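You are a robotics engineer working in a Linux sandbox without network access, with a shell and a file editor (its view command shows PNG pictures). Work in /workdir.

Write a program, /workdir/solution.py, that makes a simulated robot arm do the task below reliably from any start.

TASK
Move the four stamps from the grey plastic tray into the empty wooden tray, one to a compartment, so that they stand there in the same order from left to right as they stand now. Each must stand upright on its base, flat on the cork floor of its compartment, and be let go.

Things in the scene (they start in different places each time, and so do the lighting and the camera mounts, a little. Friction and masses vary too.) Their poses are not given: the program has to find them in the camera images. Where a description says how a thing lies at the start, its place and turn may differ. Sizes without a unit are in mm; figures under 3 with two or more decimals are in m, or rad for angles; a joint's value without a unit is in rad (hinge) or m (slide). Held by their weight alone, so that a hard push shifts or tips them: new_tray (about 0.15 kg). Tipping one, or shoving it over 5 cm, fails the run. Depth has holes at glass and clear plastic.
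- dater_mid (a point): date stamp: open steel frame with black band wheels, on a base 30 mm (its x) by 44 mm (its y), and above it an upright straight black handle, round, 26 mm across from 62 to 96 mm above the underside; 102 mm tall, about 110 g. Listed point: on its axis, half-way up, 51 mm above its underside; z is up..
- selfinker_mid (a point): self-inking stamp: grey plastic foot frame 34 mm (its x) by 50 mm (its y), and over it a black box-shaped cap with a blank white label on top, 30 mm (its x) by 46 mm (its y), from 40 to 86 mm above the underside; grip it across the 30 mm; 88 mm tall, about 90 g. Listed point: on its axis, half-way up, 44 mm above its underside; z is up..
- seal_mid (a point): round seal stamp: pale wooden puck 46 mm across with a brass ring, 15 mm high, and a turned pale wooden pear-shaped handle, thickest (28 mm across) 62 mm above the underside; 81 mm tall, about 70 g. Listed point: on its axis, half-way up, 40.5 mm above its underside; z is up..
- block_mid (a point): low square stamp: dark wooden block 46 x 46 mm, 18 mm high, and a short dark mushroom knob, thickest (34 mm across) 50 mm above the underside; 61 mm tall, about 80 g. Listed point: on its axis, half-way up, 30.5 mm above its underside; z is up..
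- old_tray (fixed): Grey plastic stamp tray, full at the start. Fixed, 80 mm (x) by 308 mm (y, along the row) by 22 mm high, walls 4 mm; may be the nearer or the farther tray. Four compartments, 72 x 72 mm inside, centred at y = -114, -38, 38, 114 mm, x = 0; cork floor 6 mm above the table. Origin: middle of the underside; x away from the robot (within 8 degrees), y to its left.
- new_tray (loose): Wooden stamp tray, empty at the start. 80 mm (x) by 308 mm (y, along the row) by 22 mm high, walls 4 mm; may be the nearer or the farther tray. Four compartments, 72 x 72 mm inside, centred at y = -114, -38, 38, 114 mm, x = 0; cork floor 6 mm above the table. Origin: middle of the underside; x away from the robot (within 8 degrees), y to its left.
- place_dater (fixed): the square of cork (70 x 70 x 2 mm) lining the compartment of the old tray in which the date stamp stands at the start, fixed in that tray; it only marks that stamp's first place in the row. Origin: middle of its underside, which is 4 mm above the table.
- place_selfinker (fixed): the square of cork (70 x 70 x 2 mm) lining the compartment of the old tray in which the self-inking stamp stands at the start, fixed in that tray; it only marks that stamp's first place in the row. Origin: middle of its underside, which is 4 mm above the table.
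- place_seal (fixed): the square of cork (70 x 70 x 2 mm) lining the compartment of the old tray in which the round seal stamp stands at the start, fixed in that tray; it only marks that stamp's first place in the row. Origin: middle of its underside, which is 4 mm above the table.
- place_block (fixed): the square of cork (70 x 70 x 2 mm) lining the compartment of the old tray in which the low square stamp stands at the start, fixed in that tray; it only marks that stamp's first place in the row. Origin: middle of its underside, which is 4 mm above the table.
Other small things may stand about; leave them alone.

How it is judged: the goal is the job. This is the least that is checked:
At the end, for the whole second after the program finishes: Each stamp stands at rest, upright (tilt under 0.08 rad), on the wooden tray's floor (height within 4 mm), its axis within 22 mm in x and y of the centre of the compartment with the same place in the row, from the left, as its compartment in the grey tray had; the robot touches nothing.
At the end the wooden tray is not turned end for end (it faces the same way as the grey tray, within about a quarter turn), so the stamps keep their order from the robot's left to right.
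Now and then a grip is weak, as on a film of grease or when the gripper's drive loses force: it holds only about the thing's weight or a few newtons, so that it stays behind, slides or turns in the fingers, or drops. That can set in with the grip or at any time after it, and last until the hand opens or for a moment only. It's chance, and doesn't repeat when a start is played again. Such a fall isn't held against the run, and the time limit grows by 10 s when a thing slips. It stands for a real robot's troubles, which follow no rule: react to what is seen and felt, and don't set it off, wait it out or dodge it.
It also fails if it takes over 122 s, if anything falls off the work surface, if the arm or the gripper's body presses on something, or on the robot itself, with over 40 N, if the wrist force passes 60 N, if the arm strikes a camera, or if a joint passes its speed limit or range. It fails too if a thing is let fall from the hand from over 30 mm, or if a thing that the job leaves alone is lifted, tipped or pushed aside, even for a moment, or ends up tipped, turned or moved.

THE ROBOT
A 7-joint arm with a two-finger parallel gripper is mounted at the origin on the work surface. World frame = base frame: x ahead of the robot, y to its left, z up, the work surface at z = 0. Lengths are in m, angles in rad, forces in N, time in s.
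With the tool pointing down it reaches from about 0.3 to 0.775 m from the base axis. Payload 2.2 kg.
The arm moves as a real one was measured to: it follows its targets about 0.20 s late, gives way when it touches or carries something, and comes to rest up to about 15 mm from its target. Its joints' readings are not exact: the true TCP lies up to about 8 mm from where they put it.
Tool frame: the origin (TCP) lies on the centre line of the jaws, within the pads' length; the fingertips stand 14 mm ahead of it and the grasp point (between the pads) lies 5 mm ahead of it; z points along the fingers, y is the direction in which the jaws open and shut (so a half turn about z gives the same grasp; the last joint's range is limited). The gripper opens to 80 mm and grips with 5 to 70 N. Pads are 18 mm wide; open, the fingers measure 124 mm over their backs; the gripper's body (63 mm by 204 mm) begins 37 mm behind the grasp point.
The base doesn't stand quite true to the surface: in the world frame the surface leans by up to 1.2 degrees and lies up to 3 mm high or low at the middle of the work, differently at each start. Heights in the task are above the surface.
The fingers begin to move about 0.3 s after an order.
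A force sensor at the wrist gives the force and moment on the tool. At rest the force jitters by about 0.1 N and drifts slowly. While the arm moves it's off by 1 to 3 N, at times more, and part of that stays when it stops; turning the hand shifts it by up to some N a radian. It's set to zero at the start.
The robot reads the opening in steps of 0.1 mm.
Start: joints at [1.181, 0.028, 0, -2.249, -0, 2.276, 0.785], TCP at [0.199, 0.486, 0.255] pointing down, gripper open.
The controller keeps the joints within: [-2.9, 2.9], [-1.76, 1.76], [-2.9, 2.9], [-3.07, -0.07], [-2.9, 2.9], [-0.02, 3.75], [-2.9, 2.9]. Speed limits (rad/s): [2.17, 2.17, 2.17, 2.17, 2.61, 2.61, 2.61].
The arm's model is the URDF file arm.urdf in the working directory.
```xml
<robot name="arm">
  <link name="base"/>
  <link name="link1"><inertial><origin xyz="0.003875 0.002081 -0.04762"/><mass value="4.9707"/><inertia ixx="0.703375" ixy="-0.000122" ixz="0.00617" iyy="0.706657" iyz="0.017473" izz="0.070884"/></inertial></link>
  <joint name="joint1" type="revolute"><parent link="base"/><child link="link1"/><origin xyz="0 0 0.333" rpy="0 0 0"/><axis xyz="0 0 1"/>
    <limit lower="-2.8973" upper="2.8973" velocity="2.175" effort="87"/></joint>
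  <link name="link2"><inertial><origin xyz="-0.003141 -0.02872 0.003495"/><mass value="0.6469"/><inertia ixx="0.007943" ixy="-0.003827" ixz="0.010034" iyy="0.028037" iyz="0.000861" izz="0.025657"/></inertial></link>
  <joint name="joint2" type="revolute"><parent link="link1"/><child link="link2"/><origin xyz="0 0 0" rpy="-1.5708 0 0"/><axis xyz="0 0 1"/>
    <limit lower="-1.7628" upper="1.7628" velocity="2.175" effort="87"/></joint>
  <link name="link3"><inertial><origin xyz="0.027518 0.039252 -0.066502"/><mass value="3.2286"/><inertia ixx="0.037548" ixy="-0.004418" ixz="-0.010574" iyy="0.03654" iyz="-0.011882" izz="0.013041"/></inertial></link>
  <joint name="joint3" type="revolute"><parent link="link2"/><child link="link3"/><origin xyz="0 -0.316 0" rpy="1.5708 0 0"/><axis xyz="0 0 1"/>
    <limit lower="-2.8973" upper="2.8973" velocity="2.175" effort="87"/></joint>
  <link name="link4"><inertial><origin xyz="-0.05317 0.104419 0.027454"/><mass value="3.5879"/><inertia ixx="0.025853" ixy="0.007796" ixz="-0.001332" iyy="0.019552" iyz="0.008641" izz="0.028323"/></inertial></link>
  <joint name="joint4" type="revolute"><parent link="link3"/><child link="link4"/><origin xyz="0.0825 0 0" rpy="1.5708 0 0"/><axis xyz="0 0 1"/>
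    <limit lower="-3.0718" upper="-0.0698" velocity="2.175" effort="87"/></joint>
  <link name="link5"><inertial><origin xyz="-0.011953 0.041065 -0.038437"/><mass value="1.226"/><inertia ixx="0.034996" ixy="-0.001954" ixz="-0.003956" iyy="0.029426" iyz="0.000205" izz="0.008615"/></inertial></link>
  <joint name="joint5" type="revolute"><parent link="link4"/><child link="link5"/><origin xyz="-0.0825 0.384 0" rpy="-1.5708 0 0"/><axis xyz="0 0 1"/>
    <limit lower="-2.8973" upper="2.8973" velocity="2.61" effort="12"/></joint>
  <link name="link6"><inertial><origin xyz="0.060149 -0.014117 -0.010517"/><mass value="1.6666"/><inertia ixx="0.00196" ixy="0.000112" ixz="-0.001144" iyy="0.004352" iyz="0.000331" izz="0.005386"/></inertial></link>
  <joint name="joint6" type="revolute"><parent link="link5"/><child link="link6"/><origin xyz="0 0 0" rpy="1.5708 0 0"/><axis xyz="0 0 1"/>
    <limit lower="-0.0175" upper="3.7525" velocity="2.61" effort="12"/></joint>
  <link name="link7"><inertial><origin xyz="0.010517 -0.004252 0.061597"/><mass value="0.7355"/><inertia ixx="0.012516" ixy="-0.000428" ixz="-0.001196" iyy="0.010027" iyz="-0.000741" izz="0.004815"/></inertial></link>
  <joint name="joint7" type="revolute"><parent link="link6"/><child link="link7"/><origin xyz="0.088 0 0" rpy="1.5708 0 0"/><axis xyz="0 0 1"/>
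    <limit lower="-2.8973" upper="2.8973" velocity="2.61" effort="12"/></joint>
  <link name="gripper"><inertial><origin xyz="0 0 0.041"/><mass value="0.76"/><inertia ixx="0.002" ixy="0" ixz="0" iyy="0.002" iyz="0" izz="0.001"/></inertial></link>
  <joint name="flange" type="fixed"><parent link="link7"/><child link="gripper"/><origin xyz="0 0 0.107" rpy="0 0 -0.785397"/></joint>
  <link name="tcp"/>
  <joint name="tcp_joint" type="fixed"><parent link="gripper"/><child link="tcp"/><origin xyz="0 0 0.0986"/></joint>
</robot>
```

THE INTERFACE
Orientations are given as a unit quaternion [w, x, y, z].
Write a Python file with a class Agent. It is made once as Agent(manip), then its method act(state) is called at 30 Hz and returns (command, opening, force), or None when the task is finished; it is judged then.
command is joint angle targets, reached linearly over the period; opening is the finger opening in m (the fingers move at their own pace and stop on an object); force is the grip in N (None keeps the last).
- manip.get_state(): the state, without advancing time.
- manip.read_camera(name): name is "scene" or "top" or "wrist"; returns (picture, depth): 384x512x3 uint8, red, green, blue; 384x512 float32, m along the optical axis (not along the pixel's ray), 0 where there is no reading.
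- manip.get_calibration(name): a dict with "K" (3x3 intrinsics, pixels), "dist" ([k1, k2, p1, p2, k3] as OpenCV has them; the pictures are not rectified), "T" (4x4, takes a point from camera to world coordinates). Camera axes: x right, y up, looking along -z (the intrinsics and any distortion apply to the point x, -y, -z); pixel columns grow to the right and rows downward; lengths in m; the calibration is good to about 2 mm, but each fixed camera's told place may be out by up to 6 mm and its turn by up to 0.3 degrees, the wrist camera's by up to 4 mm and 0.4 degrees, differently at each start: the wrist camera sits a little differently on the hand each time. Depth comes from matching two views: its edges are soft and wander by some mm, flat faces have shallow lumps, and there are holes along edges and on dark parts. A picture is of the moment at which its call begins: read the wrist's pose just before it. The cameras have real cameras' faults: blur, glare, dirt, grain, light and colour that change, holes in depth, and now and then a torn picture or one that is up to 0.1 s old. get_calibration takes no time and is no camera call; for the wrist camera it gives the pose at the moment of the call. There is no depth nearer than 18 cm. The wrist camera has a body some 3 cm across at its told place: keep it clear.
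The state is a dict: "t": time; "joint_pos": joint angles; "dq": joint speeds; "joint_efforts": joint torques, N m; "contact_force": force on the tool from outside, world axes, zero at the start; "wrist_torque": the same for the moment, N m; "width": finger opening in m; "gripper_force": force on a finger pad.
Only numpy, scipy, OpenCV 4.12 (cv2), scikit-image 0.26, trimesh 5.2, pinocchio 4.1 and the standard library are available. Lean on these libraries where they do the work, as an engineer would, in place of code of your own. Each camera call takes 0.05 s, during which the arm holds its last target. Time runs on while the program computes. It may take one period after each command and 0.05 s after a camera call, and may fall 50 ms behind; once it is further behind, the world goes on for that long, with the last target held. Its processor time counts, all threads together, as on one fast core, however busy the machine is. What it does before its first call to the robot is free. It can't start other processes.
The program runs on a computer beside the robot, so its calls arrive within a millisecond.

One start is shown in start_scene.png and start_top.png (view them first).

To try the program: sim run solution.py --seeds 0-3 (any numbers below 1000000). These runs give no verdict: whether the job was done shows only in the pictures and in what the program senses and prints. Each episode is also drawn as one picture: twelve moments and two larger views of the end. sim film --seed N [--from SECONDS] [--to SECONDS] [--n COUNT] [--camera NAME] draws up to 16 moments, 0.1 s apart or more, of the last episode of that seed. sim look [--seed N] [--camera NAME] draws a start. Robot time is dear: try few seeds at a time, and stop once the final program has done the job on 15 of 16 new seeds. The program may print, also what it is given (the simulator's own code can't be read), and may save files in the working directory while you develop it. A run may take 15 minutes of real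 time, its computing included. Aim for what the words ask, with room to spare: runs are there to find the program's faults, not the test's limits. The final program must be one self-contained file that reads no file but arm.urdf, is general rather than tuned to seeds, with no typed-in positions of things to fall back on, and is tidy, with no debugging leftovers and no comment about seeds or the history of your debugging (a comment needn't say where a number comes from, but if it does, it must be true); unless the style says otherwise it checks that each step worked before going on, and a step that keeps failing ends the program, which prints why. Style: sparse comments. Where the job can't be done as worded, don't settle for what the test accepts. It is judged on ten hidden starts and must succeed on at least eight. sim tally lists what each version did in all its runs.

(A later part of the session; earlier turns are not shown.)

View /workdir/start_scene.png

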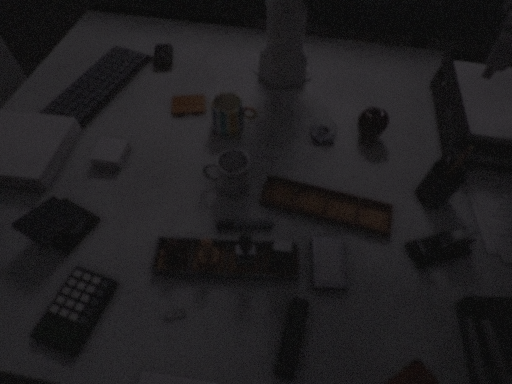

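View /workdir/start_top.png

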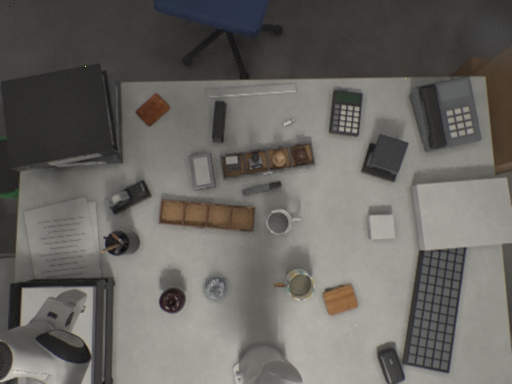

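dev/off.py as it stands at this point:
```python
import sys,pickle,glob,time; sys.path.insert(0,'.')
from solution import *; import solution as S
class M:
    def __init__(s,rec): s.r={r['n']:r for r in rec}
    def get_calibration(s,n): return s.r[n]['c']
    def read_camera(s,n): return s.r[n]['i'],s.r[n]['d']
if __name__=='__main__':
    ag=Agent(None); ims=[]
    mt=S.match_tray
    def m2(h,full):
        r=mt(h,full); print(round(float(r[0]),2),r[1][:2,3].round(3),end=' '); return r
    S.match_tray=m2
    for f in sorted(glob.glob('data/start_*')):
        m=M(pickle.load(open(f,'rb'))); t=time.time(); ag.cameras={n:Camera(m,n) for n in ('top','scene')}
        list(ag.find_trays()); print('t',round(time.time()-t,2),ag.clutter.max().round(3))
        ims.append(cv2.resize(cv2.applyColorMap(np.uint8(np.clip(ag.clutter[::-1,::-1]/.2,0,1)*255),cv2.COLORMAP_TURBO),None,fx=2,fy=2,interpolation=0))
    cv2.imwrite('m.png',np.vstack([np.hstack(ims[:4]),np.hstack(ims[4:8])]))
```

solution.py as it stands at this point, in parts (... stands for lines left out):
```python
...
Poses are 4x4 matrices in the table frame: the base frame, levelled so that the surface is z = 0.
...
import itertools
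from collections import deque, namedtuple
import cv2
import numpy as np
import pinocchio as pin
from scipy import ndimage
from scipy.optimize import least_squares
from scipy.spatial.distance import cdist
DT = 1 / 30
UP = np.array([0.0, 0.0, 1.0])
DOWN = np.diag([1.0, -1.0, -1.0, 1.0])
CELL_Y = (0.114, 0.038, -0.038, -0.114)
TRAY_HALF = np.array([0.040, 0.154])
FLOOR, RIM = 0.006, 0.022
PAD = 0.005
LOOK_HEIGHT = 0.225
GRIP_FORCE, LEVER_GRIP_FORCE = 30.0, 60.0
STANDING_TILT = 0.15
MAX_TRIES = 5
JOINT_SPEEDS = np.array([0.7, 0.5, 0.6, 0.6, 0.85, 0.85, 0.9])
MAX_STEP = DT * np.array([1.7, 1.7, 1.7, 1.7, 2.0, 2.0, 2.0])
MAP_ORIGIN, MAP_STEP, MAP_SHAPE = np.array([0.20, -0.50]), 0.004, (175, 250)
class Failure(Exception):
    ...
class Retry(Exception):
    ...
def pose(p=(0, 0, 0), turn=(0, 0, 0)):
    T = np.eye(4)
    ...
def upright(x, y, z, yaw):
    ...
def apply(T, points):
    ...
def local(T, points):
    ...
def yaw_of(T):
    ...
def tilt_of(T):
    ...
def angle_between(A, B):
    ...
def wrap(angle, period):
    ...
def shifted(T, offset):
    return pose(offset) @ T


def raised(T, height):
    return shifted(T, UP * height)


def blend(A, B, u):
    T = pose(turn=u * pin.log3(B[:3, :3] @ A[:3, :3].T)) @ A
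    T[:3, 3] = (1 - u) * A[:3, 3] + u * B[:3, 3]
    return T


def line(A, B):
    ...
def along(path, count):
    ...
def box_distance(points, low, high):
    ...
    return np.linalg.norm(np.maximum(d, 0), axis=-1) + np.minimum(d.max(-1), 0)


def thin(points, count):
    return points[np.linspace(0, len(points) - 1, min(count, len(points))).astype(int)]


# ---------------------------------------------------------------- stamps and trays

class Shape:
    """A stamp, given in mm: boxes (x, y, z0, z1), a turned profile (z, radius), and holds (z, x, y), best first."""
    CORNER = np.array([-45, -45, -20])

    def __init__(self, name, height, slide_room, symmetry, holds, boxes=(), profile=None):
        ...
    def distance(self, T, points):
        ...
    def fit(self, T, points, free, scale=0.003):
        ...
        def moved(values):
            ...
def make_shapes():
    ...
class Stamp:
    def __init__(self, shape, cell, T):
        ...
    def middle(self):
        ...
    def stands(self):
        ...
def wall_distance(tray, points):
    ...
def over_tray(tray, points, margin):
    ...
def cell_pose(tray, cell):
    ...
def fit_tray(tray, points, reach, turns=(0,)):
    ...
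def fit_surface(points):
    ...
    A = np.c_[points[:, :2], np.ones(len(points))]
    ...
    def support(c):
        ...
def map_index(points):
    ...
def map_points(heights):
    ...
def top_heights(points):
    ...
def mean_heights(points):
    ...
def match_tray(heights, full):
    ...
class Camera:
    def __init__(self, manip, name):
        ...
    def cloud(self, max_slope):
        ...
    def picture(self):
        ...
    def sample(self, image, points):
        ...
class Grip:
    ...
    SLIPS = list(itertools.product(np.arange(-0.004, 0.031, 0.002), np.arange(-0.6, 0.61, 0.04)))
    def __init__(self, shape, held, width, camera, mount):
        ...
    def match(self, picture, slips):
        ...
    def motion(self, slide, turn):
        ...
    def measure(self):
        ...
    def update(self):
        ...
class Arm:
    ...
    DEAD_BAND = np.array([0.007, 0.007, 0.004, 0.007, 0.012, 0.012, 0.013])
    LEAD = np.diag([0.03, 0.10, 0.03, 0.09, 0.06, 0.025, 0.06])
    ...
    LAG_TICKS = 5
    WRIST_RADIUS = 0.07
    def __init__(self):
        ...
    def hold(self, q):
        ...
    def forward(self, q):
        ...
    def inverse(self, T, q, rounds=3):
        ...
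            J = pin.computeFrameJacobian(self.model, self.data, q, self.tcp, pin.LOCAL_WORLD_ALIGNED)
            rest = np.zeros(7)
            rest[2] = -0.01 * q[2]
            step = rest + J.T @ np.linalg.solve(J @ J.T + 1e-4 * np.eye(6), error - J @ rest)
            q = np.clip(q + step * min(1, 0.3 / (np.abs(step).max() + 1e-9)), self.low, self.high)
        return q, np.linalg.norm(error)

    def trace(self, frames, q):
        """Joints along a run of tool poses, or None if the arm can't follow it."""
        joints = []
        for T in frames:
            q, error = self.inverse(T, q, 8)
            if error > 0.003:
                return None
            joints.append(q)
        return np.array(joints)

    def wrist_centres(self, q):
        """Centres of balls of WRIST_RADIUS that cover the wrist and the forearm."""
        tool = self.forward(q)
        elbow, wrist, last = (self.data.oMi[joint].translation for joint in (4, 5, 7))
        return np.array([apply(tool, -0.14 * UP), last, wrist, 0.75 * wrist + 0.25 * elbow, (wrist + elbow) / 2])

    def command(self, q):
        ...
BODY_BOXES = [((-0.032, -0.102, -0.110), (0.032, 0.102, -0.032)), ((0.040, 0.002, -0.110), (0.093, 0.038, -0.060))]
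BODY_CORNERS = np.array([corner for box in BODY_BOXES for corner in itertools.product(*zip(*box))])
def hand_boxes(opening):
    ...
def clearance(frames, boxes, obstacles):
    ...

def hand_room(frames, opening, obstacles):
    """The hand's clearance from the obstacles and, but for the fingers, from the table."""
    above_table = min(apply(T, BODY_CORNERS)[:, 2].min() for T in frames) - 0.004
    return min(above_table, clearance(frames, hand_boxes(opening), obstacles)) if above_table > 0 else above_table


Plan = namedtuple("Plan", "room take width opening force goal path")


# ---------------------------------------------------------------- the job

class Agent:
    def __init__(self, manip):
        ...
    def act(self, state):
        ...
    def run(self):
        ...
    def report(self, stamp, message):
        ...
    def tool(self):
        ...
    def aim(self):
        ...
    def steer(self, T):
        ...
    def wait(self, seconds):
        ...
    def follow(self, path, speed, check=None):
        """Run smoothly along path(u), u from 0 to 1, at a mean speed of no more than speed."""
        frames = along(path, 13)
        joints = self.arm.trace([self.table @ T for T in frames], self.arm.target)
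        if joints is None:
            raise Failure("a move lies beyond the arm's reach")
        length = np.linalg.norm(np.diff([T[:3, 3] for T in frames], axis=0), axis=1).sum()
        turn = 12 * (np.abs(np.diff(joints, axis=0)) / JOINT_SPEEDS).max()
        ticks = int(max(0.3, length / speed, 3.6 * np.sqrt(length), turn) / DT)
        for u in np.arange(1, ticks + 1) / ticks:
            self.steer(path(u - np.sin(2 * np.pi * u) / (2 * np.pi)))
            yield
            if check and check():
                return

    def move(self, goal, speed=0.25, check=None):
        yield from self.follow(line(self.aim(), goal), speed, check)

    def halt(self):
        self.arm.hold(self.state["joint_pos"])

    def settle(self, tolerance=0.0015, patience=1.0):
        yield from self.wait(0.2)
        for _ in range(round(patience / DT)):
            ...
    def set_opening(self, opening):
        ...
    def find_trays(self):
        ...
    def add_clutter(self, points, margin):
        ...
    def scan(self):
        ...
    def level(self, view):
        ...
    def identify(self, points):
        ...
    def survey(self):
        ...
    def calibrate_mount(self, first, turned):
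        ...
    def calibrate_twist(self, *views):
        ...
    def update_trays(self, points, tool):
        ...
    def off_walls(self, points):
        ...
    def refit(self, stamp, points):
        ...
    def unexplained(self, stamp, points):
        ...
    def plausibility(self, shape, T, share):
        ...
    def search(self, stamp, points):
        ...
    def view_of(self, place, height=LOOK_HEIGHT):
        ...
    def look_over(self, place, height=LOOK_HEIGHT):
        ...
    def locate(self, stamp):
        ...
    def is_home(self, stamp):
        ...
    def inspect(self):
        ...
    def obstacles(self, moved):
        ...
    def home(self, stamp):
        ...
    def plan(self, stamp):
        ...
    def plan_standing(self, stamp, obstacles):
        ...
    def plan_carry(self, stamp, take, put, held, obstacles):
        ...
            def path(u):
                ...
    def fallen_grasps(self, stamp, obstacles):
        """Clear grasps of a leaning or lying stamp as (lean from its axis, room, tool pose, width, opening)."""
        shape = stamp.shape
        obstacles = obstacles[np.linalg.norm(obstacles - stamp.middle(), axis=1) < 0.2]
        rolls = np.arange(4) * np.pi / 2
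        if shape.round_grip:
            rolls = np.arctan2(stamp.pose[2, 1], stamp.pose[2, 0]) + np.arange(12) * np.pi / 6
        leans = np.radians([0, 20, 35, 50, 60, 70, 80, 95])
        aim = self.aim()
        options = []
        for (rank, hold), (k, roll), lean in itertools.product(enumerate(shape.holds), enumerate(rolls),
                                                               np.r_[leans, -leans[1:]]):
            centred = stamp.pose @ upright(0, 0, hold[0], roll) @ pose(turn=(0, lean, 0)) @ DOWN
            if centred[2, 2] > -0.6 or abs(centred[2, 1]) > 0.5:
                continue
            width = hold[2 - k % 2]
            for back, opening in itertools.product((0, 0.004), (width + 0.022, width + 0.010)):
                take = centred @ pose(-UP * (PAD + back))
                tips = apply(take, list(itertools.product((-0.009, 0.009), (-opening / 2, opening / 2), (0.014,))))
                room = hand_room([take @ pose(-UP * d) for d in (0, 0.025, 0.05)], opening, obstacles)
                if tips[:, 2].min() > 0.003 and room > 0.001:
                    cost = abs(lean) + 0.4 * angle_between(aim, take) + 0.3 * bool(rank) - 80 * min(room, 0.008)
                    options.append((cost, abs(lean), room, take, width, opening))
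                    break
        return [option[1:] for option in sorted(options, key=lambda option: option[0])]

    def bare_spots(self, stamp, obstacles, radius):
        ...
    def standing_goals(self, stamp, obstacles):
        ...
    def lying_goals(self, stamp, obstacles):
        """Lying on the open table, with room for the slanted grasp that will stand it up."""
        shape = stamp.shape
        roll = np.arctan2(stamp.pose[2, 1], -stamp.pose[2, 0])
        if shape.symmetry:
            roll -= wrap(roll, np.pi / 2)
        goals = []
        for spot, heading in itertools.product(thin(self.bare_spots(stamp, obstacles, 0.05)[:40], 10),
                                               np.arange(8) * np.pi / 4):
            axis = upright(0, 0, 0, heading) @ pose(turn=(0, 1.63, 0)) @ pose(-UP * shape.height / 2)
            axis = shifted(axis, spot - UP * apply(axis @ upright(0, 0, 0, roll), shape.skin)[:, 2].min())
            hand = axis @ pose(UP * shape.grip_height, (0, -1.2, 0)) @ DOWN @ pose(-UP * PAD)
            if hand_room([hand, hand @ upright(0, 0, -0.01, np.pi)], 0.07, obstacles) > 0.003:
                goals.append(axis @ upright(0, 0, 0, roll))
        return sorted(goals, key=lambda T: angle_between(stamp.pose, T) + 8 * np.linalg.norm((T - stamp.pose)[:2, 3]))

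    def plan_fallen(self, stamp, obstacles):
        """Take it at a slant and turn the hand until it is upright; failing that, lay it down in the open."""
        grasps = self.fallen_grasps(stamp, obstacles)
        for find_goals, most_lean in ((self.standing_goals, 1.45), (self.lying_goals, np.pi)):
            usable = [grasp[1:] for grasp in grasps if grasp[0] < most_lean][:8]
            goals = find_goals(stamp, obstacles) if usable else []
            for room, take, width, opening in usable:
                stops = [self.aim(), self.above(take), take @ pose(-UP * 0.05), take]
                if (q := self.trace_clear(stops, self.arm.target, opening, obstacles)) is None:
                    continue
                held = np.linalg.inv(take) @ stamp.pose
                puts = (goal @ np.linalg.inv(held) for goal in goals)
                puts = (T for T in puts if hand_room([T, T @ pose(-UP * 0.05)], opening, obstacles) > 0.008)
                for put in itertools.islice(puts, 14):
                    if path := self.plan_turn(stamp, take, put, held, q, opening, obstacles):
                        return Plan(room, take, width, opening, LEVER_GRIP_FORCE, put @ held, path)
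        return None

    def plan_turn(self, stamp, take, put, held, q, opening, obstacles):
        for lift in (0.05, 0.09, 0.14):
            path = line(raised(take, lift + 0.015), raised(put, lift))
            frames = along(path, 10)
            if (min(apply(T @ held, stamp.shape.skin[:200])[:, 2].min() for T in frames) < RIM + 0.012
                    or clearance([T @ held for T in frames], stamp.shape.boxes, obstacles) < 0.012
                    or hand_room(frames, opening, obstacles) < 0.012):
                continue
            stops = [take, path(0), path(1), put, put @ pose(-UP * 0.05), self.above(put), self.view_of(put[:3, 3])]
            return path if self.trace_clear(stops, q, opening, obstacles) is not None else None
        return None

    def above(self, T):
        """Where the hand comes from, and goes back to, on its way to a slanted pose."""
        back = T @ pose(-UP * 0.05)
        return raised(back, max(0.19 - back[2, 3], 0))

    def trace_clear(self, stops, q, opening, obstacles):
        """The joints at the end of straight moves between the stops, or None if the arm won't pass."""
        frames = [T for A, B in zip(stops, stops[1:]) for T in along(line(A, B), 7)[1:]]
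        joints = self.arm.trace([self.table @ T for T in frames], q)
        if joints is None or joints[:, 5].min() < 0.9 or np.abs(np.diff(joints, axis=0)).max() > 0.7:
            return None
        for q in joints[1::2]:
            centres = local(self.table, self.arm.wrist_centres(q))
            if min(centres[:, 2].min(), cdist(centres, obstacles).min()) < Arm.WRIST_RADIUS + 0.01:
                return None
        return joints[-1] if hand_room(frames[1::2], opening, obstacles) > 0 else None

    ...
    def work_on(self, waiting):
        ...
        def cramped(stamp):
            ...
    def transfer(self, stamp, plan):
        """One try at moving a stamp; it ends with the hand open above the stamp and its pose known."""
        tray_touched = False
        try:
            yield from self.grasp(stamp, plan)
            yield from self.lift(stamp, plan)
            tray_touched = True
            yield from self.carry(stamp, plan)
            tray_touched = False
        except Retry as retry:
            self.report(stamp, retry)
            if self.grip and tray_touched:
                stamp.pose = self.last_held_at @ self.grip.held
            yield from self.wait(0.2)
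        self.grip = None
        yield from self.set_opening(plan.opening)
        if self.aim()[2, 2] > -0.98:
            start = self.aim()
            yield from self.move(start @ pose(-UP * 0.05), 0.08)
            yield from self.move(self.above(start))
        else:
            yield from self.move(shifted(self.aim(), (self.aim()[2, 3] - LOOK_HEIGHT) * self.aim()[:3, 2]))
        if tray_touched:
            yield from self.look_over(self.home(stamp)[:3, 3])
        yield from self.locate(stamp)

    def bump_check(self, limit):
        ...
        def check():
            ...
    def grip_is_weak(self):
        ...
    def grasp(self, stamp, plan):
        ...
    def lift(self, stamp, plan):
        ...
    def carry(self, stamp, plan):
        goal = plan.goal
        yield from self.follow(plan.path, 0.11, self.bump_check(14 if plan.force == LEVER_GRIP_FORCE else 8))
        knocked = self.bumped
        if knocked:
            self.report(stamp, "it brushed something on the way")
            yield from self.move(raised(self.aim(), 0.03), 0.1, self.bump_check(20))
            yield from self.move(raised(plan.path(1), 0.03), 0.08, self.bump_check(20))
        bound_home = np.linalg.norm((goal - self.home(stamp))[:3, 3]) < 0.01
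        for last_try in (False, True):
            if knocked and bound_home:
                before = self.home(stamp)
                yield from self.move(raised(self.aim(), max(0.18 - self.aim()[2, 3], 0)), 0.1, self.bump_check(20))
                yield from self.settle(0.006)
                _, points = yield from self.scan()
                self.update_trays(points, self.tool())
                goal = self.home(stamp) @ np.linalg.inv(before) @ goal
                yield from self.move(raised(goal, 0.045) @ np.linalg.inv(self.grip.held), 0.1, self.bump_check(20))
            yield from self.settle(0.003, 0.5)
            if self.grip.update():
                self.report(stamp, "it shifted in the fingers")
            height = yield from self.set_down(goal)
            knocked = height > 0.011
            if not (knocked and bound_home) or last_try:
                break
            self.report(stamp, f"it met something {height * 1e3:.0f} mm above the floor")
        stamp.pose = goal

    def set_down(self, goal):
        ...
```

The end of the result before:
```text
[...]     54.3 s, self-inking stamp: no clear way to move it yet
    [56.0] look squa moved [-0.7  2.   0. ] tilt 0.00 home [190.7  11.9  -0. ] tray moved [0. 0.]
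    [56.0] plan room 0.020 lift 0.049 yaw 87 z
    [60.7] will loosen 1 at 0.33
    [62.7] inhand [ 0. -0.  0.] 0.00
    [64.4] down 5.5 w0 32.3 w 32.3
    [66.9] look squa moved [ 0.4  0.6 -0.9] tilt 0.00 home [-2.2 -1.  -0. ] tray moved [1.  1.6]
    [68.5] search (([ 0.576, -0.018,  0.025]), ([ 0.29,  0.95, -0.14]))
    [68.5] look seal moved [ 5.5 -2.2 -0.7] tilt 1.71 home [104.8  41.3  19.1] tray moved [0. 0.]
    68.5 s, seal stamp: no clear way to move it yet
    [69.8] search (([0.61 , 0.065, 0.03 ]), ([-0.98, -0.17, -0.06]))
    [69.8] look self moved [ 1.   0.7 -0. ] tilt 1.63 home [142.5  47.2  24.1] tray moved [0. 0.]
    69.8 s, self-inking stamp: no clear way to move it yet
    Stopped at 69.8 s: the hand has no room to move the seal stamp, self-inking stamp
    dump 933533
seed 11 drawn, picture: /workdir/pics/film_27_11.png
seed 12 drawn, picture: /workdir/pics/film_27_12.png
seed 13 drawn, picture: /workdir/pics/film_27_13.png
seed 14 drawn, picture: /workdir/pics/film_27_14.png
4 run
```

```bash
cd /workdir; python - <<'E'
import pickle,cv2,numpy as np
I=[]
for k,ts in ((918297,(20,22,36,40.5,47)),(953609,(58,76.5)),(933533,(41.5,54))):
    d=pickle.load(open(f'data/run_{k}.pkl','rb')); W=[r for r in d['rec'] if r['n']=='wrist']
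    I+=[min(W,key=lambda r:abs(r['st']['t']-t))['i'][...,::-1] for t in ts]
    if k==918297: print(d['log'][-1][0]['joint_pos'])
cv2.imwrite('m.png',np.vstack([np.hstack(I[i:i+3]) for i in (0,3,6)]))
E
sim film --seed 12 --from 38 --to 52 --n 12
```

View /workdir/m.png

View /workdir/pics/film_27_12.png

```text
[-0.46540361  1.28844565  0.04933818 -1.00541716  0.75586514  0.92070443
 -1.80829758]
picture: /workdir/pics/part_1_12.png
```

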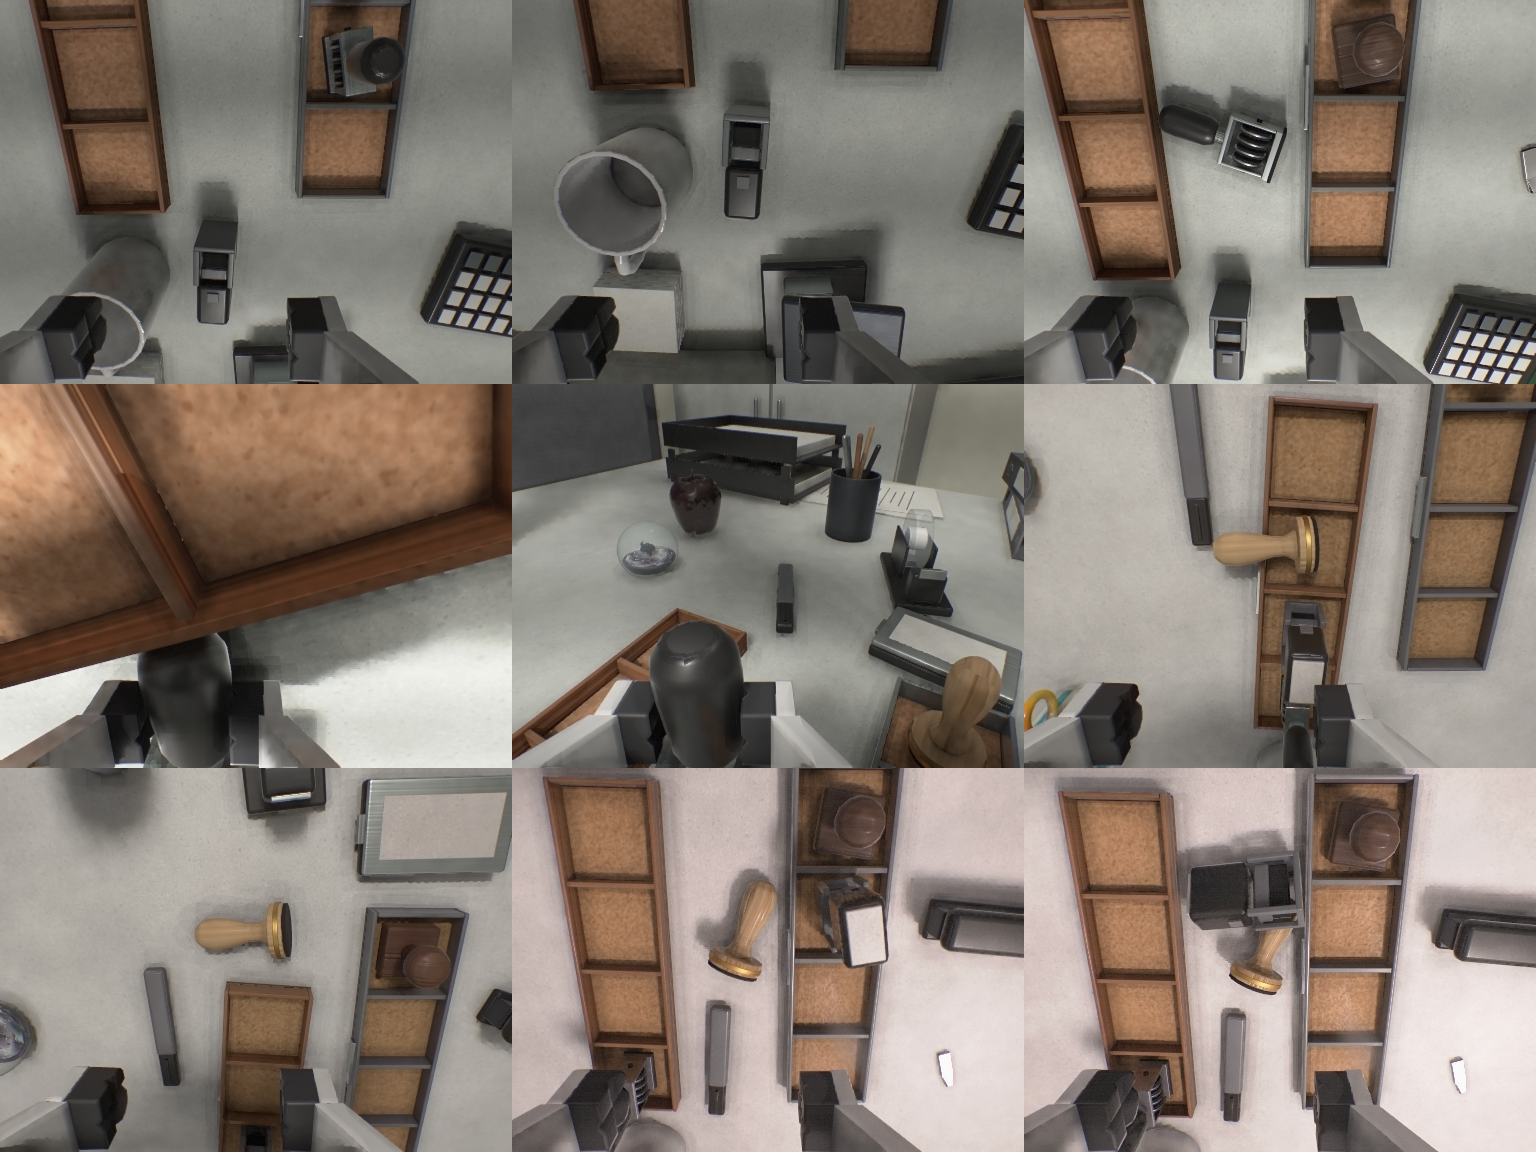

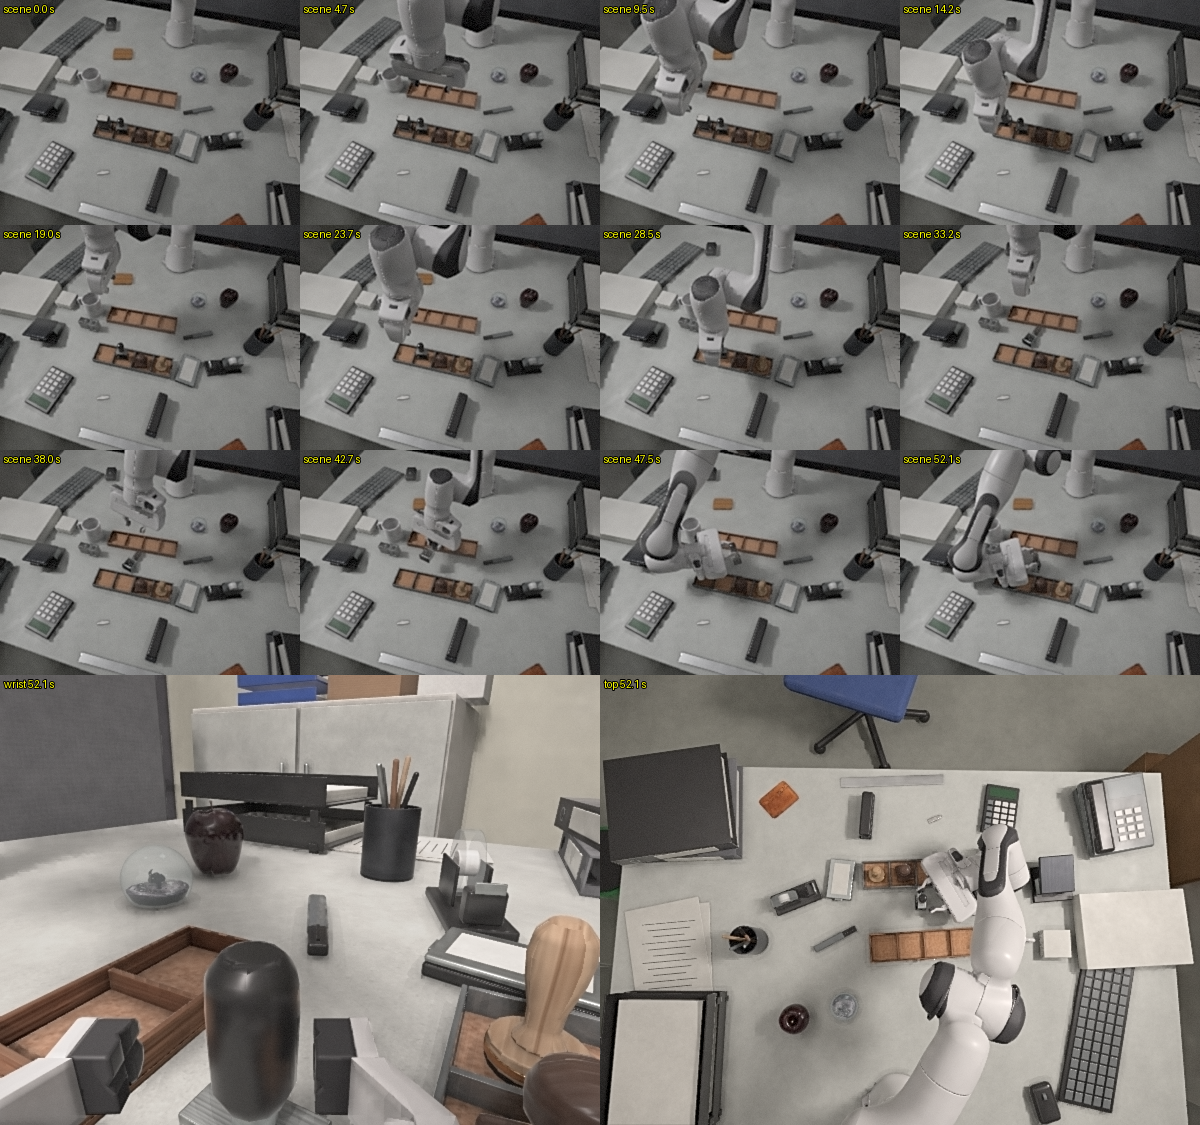

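```bash
cd /workdir; python - <<'E'
s=open('solution.py').read()
def rep(a,b):
    global s
    assert s.count(a)==1,a
    s=s.replace(a,b)
def between(a,b,new):
    global s
    i=s.index(a); j=s.index(b,i) if b else len(s); s=s[:i]+new+s[j:]
rep("        aim = self.aim()\n        options","        view = self.view_of(stamp.middle())\n        options")
rep("angle_between(aim, take)","angle_between(view, take)")
rep('''                                               np.arange(8) * np.pi / 4):
            axis = upright(0, 0, 0, heading) @''','''                                               np.radians([0, 45, -45, 90, -90])):
            axis = upright(0, 0, 0, np.arctan2(spot[1], spot[0]) + heading) @''')
between("    def plan_fallen","    def plan_turn",'''    def plan_fallen(self, stamp, obstacles):
        """Take it at a slant and turn the hand until it is upright; failing that, lay it where this can be done."""
        grasps = self.fallen_grasps(stamp, obstacles)
        if plan := next(self.standing_plans(stamp, grasps, obstacles), None):
            return plan
        plans = self.slanted_plans(stamp, grasps, self.lying_goals, obstacles)
        for plan in itertools.islice(plans, 5):
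            laid = Stamp(stamp.shape, stamp.cell, plan.goal)
            if next(self.standing_plans(laid, self.fallen_grasps(laid, obstacles), obstacles), None):
                return plan
        return None

    def standing_plans(self, stamp, grasps, obstacles):
        return self.slanted_plans(stamp, [g for g in grasps if g[0] < 1.45], self.standing_goals, obstacles)

    def slanted_plans(self, stamp, grasps, find_goals, obstacles):
        """Plans that the arm can follow from one of the grasps to one of the goals."""
        goals = find_goals(stamp, obstacles) if grasps else []
        view = self.view_of(stamp.middle())
        at_view, _ = self.arm.inverse(self.table @ view, self.arm.target, 20)
        for _, room, take, width, opening in grasps[:8]:
            q = self.trace_clear([view, self.above(take), take @ BACK_OFF, take], at_view, opening, obstacles)
            if q is None:
                continue
            held = np.linalg.inv(take) @ stamp.pose
            puts = (goal @ np.linalg.inv(held) for goal in goals)
            puts = (T for T in puts if within_reach(T @ BACK_OFF)
                    and hand_room([T, T @ BACK_OFF], opening, obstacles) > 0.008 and self.wrist_fits(T, obstacles))
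            for put in itertools.islice(puts, 16):
                if path := self.plan_turn(stamp, take, put, held, q, opening, obstacles):
                    yield Plan(room, take, width, opening, LEVER_GRIP_FORCE, put @ held, path)

''')
rep('''                continue
            view''','''                continue
            view''') if 0 else 0
s=s.replace("@ pose(-UP * 0.05)","@ BACK_OFF")
rep('''# ---------------------------------------------------------------- stamps and trays''','''BACK_OFF = pose(-UP * 0.05)


# ---------------------------------------------------------------- stamps and trays''')
rep('''Plan = namedtuple''','''def within_reach(T):
    """A quick test that a slanted hand's wrist is neither too near the base nor too far from it."""
    return 0.3 < np.linalg.norm(apply(T, -0.206 * UP)[:2]) < 0.72 and T[:2, 2] @ T[:2, 3] > -0.25


def wrist_is_clear(T, obstacles):
    return cdist(apply(T, np.outer((-0.14, -0.206), UP)), obstacles).min() > Arm.WRIST_RADIUS + 0.01


Plan = namedtuple''')
rep("self.wrist_fits(","wrist_is_clear(")
between("    def trace(self","    def wrist_centres",'''    def trace(self, frames, q):
        """Joints along a run of tool poses, as far as the arm can follow it."""
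        joints = []
        for T in frames:
            q, error = self.inverse(T, q, 8)
            if error > 0.003:
                break
            joints.append(q)
        return np.reshape(joints, (-1, 7))

''')
rep("if joints is None or joints[:, 5]","if len(joints) < len(frames) or joints[:, 5]")
rep('''        if joints is None:
            raise''','''        if len(joints) < len(frames):
            raise''')
rep('''    def halt(self):''','''    def withdraw(self, goal, speed=0.25):
        """Move toward the goal as far as the arm can reach."""
        frames = along(line(self.aim(), goal), 7)
        reached = len(self.arm.trace([self.table @ T for T in frames], self.arm.target))
        if reached > 2:
            yield from self.move(goal if reached == len(frames) else frames[reached - 2], speed)

    def halt(self):''')
rep("self.move(start @ BACK_OFF, 0.08)","self.withdraw(start @ BACK_OFF, 0.08)")
rep("self.move(self.above(start))","self.withdraw(raised(self.aim(), max(0.19 - self.aim()[2, 3], 0)))")
rep('''            start = self.aim()
            yield from self.withdraw(start @ BACK_OFF''','''            yield from self.withdraw(self.aim() @ BACK_OFF''')
rep("yield from self.move(shifted(self.aim(), (self.aim()[2, 3] - LOOK_HEIGHT) * self.aim()[:3, 2]))","yield from self.withdraw(self.aim() @ pose(UP * (self.aim()[2, 3] - LOOK_HEIGHT)))")
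rep("self.withdraw(raised(self.aim(), max(0.19 - self.aim()[2, 3], 0)))","self.withdraw(at_least(self.aim(), 0.19))")
rep("self.move(raised(self.aim(), max(0.18 - self.aim()[2, 3], 0)), 0.1","self.move(at_least(self.aim(), 0.18), 0.1")
between("    def above(self","    def trace_clear","")
s=s.replace("self.above(","above(")
rep('''BACK_OFF = pose(-UP * 0.05)
''','''BACK_OFF = pose(-UP * 0.05)


def above(T):
    """Where the hand comes from, and goes back to, on its way to a slanted pose."""
    return at_least(T @ BACK_OFF, 0.19)
''')
rep("def blend(",'''def at_least(T, height):
    return raised(T, max(height - T[2, 3], 0))


def blend(''')
open('solution.py','w').write(s)
E
cat > dev/q.py <<'E'
import sys; sys.path.insert(0,'dev')
from off import *
ag=Agent(None); sh={s.name:s for s in ag.shapes}
for k,t0,nm in eval(sys.argv[1]):
    d=pickle.load(open(f'data/run_{k}.pkl','rb')); t,tb,ag.old_tray,ag.new_tray,st=min(d['snaps'],key=lambda s:abs(s[0]-t0)); ag.table_at_new=tb
    ag.clutter=d['clutter']; ag.stamps=[Stamp(sh[n],c,T.copy()) for n,c,T in st]; s=[x for x in ag.stamps if x.name.startswith(nm)][0]
    ag.bare[:]=False; ag.mount=d['mount']; ag.arm.twist=d['twist']
    for r in [r for r in d['rec'] if r['n']=='wrist' and r['st']['t']<t and r['st']['gripper_force']<1]: ag.level((r['st']['joint_pos'],Camera(M([r]),'wrist').cloud(7))); q=r['st']['joint_pos']
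    ag.table=tb; ag.arm.hold(q); t1=time.process_time(); p=ag.plan(s)
    print(k,t0,nm,len(ag.fallen_grasps(s,ag.obstacles(s))),round(time.process_time()-t1,1),p and (round(float(p.room),3),p.take[:3,2].round(2),p.path(1)[:3,2].round(2),p.goal[:3,3].round(3),p.goal[:3,2].round(2)))
E
export OMP_NUM_THREADS=1; python dev/q.py "[(953609,58,'seal'),(953609,76.8,'seal'),(918297,22,'self'),(918297,36,'date'),(933533,41.7,'seal'),(933533,69.8,'self'),(933533,69.8,'seal'),(910489,23.6,'self')]"; python dev/p.py 60 | sed 's/array//g;s/np.float64//' | awk '$6>0 && ($4>1.3||/NONE/) || NF<5'
```

```text
953609 58 seal 17 0.9 (0.007, array([ 0.25, -0.01, -0.97]), array([-0.79,  0.51, -0.34]), array([0.37, 0.23, 0.  ]), array([-0.,  0.,  1.]))
953609 76.8 seal 18 1.0 (0.009, array([ 0.5 ,  0.02, -0.86]), array([-0.35, -0.19, -0.92]), array([0.446, 0.239, 0.023]), array([ 0.88,  0.47, -0.06]))
918297 22 self 0 0.3 None
918297 36 date 18 0.3 (0.007, array([ 0.19, -0.05, -0.98]), array([ 0.02, -0.98, -0.17]), array([ 0.342, -0.246,  0.   ]), array([0., 0., 1.]))
933533 41.7 seal 0 0.2 None
933533 69.8 self 0 0.0 None
933533 69.8 seal 0 0.2 None
910489 23.6 self 49 0.2 (0.008, array([-0.61,  0.02, -0.79]), array([ 0.57, -0.07, -0.82]), array([0.682, 0.213, 0.006]), array([ 0., -0.,  1.]))
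seal k6 tilt 1.7 ngrasp 4 dt 0.6 ((0.005), ([-0.19, -0.28, -0.94]), ([-0.22, -0.08, -0.97]), ([ 0.528, -0.261,  0.023]), 1.6) stage2 0.0
seal k4 tilt 1.7 ngrasp 4 dt 0.6 ((0.013), ([-0.07, -0.04, -1.  ]), ([ 0.03,  0.01, -1.  ]), ([0.472, 0.187, 0.023]), 1.6) stage2 0.0
seal k4 tilt 1.7 ngrasp 7 dt 0.2 ((0.003), ([ 0.13, -0.48, -0.87]), ([ 0.  ,  0.94, -0.34]), ([0.426, 0.09 , 0.   ]), 0.0)
date k2 tilt 1.6 ngrasp 17 dt 0.2 ((0.014), ([ 0.15,  0.33, -0.93]), ([-0.  , -0.94, -0.34]), ([ 0.538, -0.162,  0.   ]), 0.0)
date k0 tilt 1.6 ngrasp 3 dt 0.2 NONE
seal k4 tilt 1.7 ngrasp 7 dt 0.2 ((0.003), ([ 0.02, -0.49, -0.87]), ([ 0.  ,  0.94, -0.34]), ([0.398, 0.09 , 0.   ]), 0.0)
date k2 tilt 1.6 ngrasp 10 dt 0.5 ((0.002), ([-0.18, -0.07, -0.98]), ([ 0.49,  0.85, -0.17]), ([0.538, 0.034, 0.   ]), 0.0)
date k2 tilt 1.6 ngrasp 18 dt 0.4 ((0.008), ([-0.36, -0.01, -0.93]), ([-0.  , -0.94, -0.34]), ([ 0.342, -0.246,  0.   ]), 0.0)
squa k6 tilt 1.2 ngrasp 34 dt 0.4 NONE
date k0 tilt 1.6 ngrasp 4 dt 0.5 ((0.001), ([ 0.02,  0.19, -0.98]), ([-0.23,  0.05, -0.97]), ([ 0.544, -0.123,  0.018]), 1.6) stage2 0.0
seal k0 tilt 1.7 ngrasp 8 dt 0.2 ((0.001), ([-0.39,  0.5 , -0.77]), ([ 0.06,  0.86, -0.5 ]), ([0.72 , 0.113, 0.006]), 0.0)
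date k2 tilt 1.6 ngrasp 18 dt 0.2 ((0.003), ([-0.09,  0.51, -0.86]), ([ 0.06, -0.86, -0.5 ]), ([ 0.435, -0.122,  0.006]), 0.0)
seal k4 tilt 1.7 ngrasp 6 dt 0.7 ((0.002), ([ 0.07, -0.49, -0.87]), ([ 0.15, -0.37, -0.92]), ([0.525, 0.164, 0.023]), 1.6) stage2 0.0
date k0 tilt 1.6 ngrasp 9 dt 0.2 ((0.004), ([-0.36,  0.01, -0.93]), ([ 0.1 , -0.93, -0.34]), ([ 0.547, -0.11 ,  0.006]), 0.0)
self k0 tilt 1.6 ngrasp 10 dt 0.2 ((0.002), ([ 0.2 , -0.61, -0.77]), ([ 0.1 ,  0.76, -0.64]), ([0.68 , 0.209, 0.006]), 0.0)
date k2 tilt 1.6 ngrasp 22 dt 0.2 ((0.006), ([ 0.01,  0.36, -0.93]), ([ 0.47, -0.81, -0.34]), ([ 0.538, -0.106,  0.   ]), 0.0)
squa k4 tilt 1.7 ngrasp 10 dt 1.2 ((0.014), ([ 0.03, -0.03, -1.  ]), ([ 0.03, -0.01, -1.  ]), ([ 0.51 , -0.233,  0.023]), 1.6) stage2 0.0
0.5964912280701754 0.25825102689473683 1.2077849960000009
```

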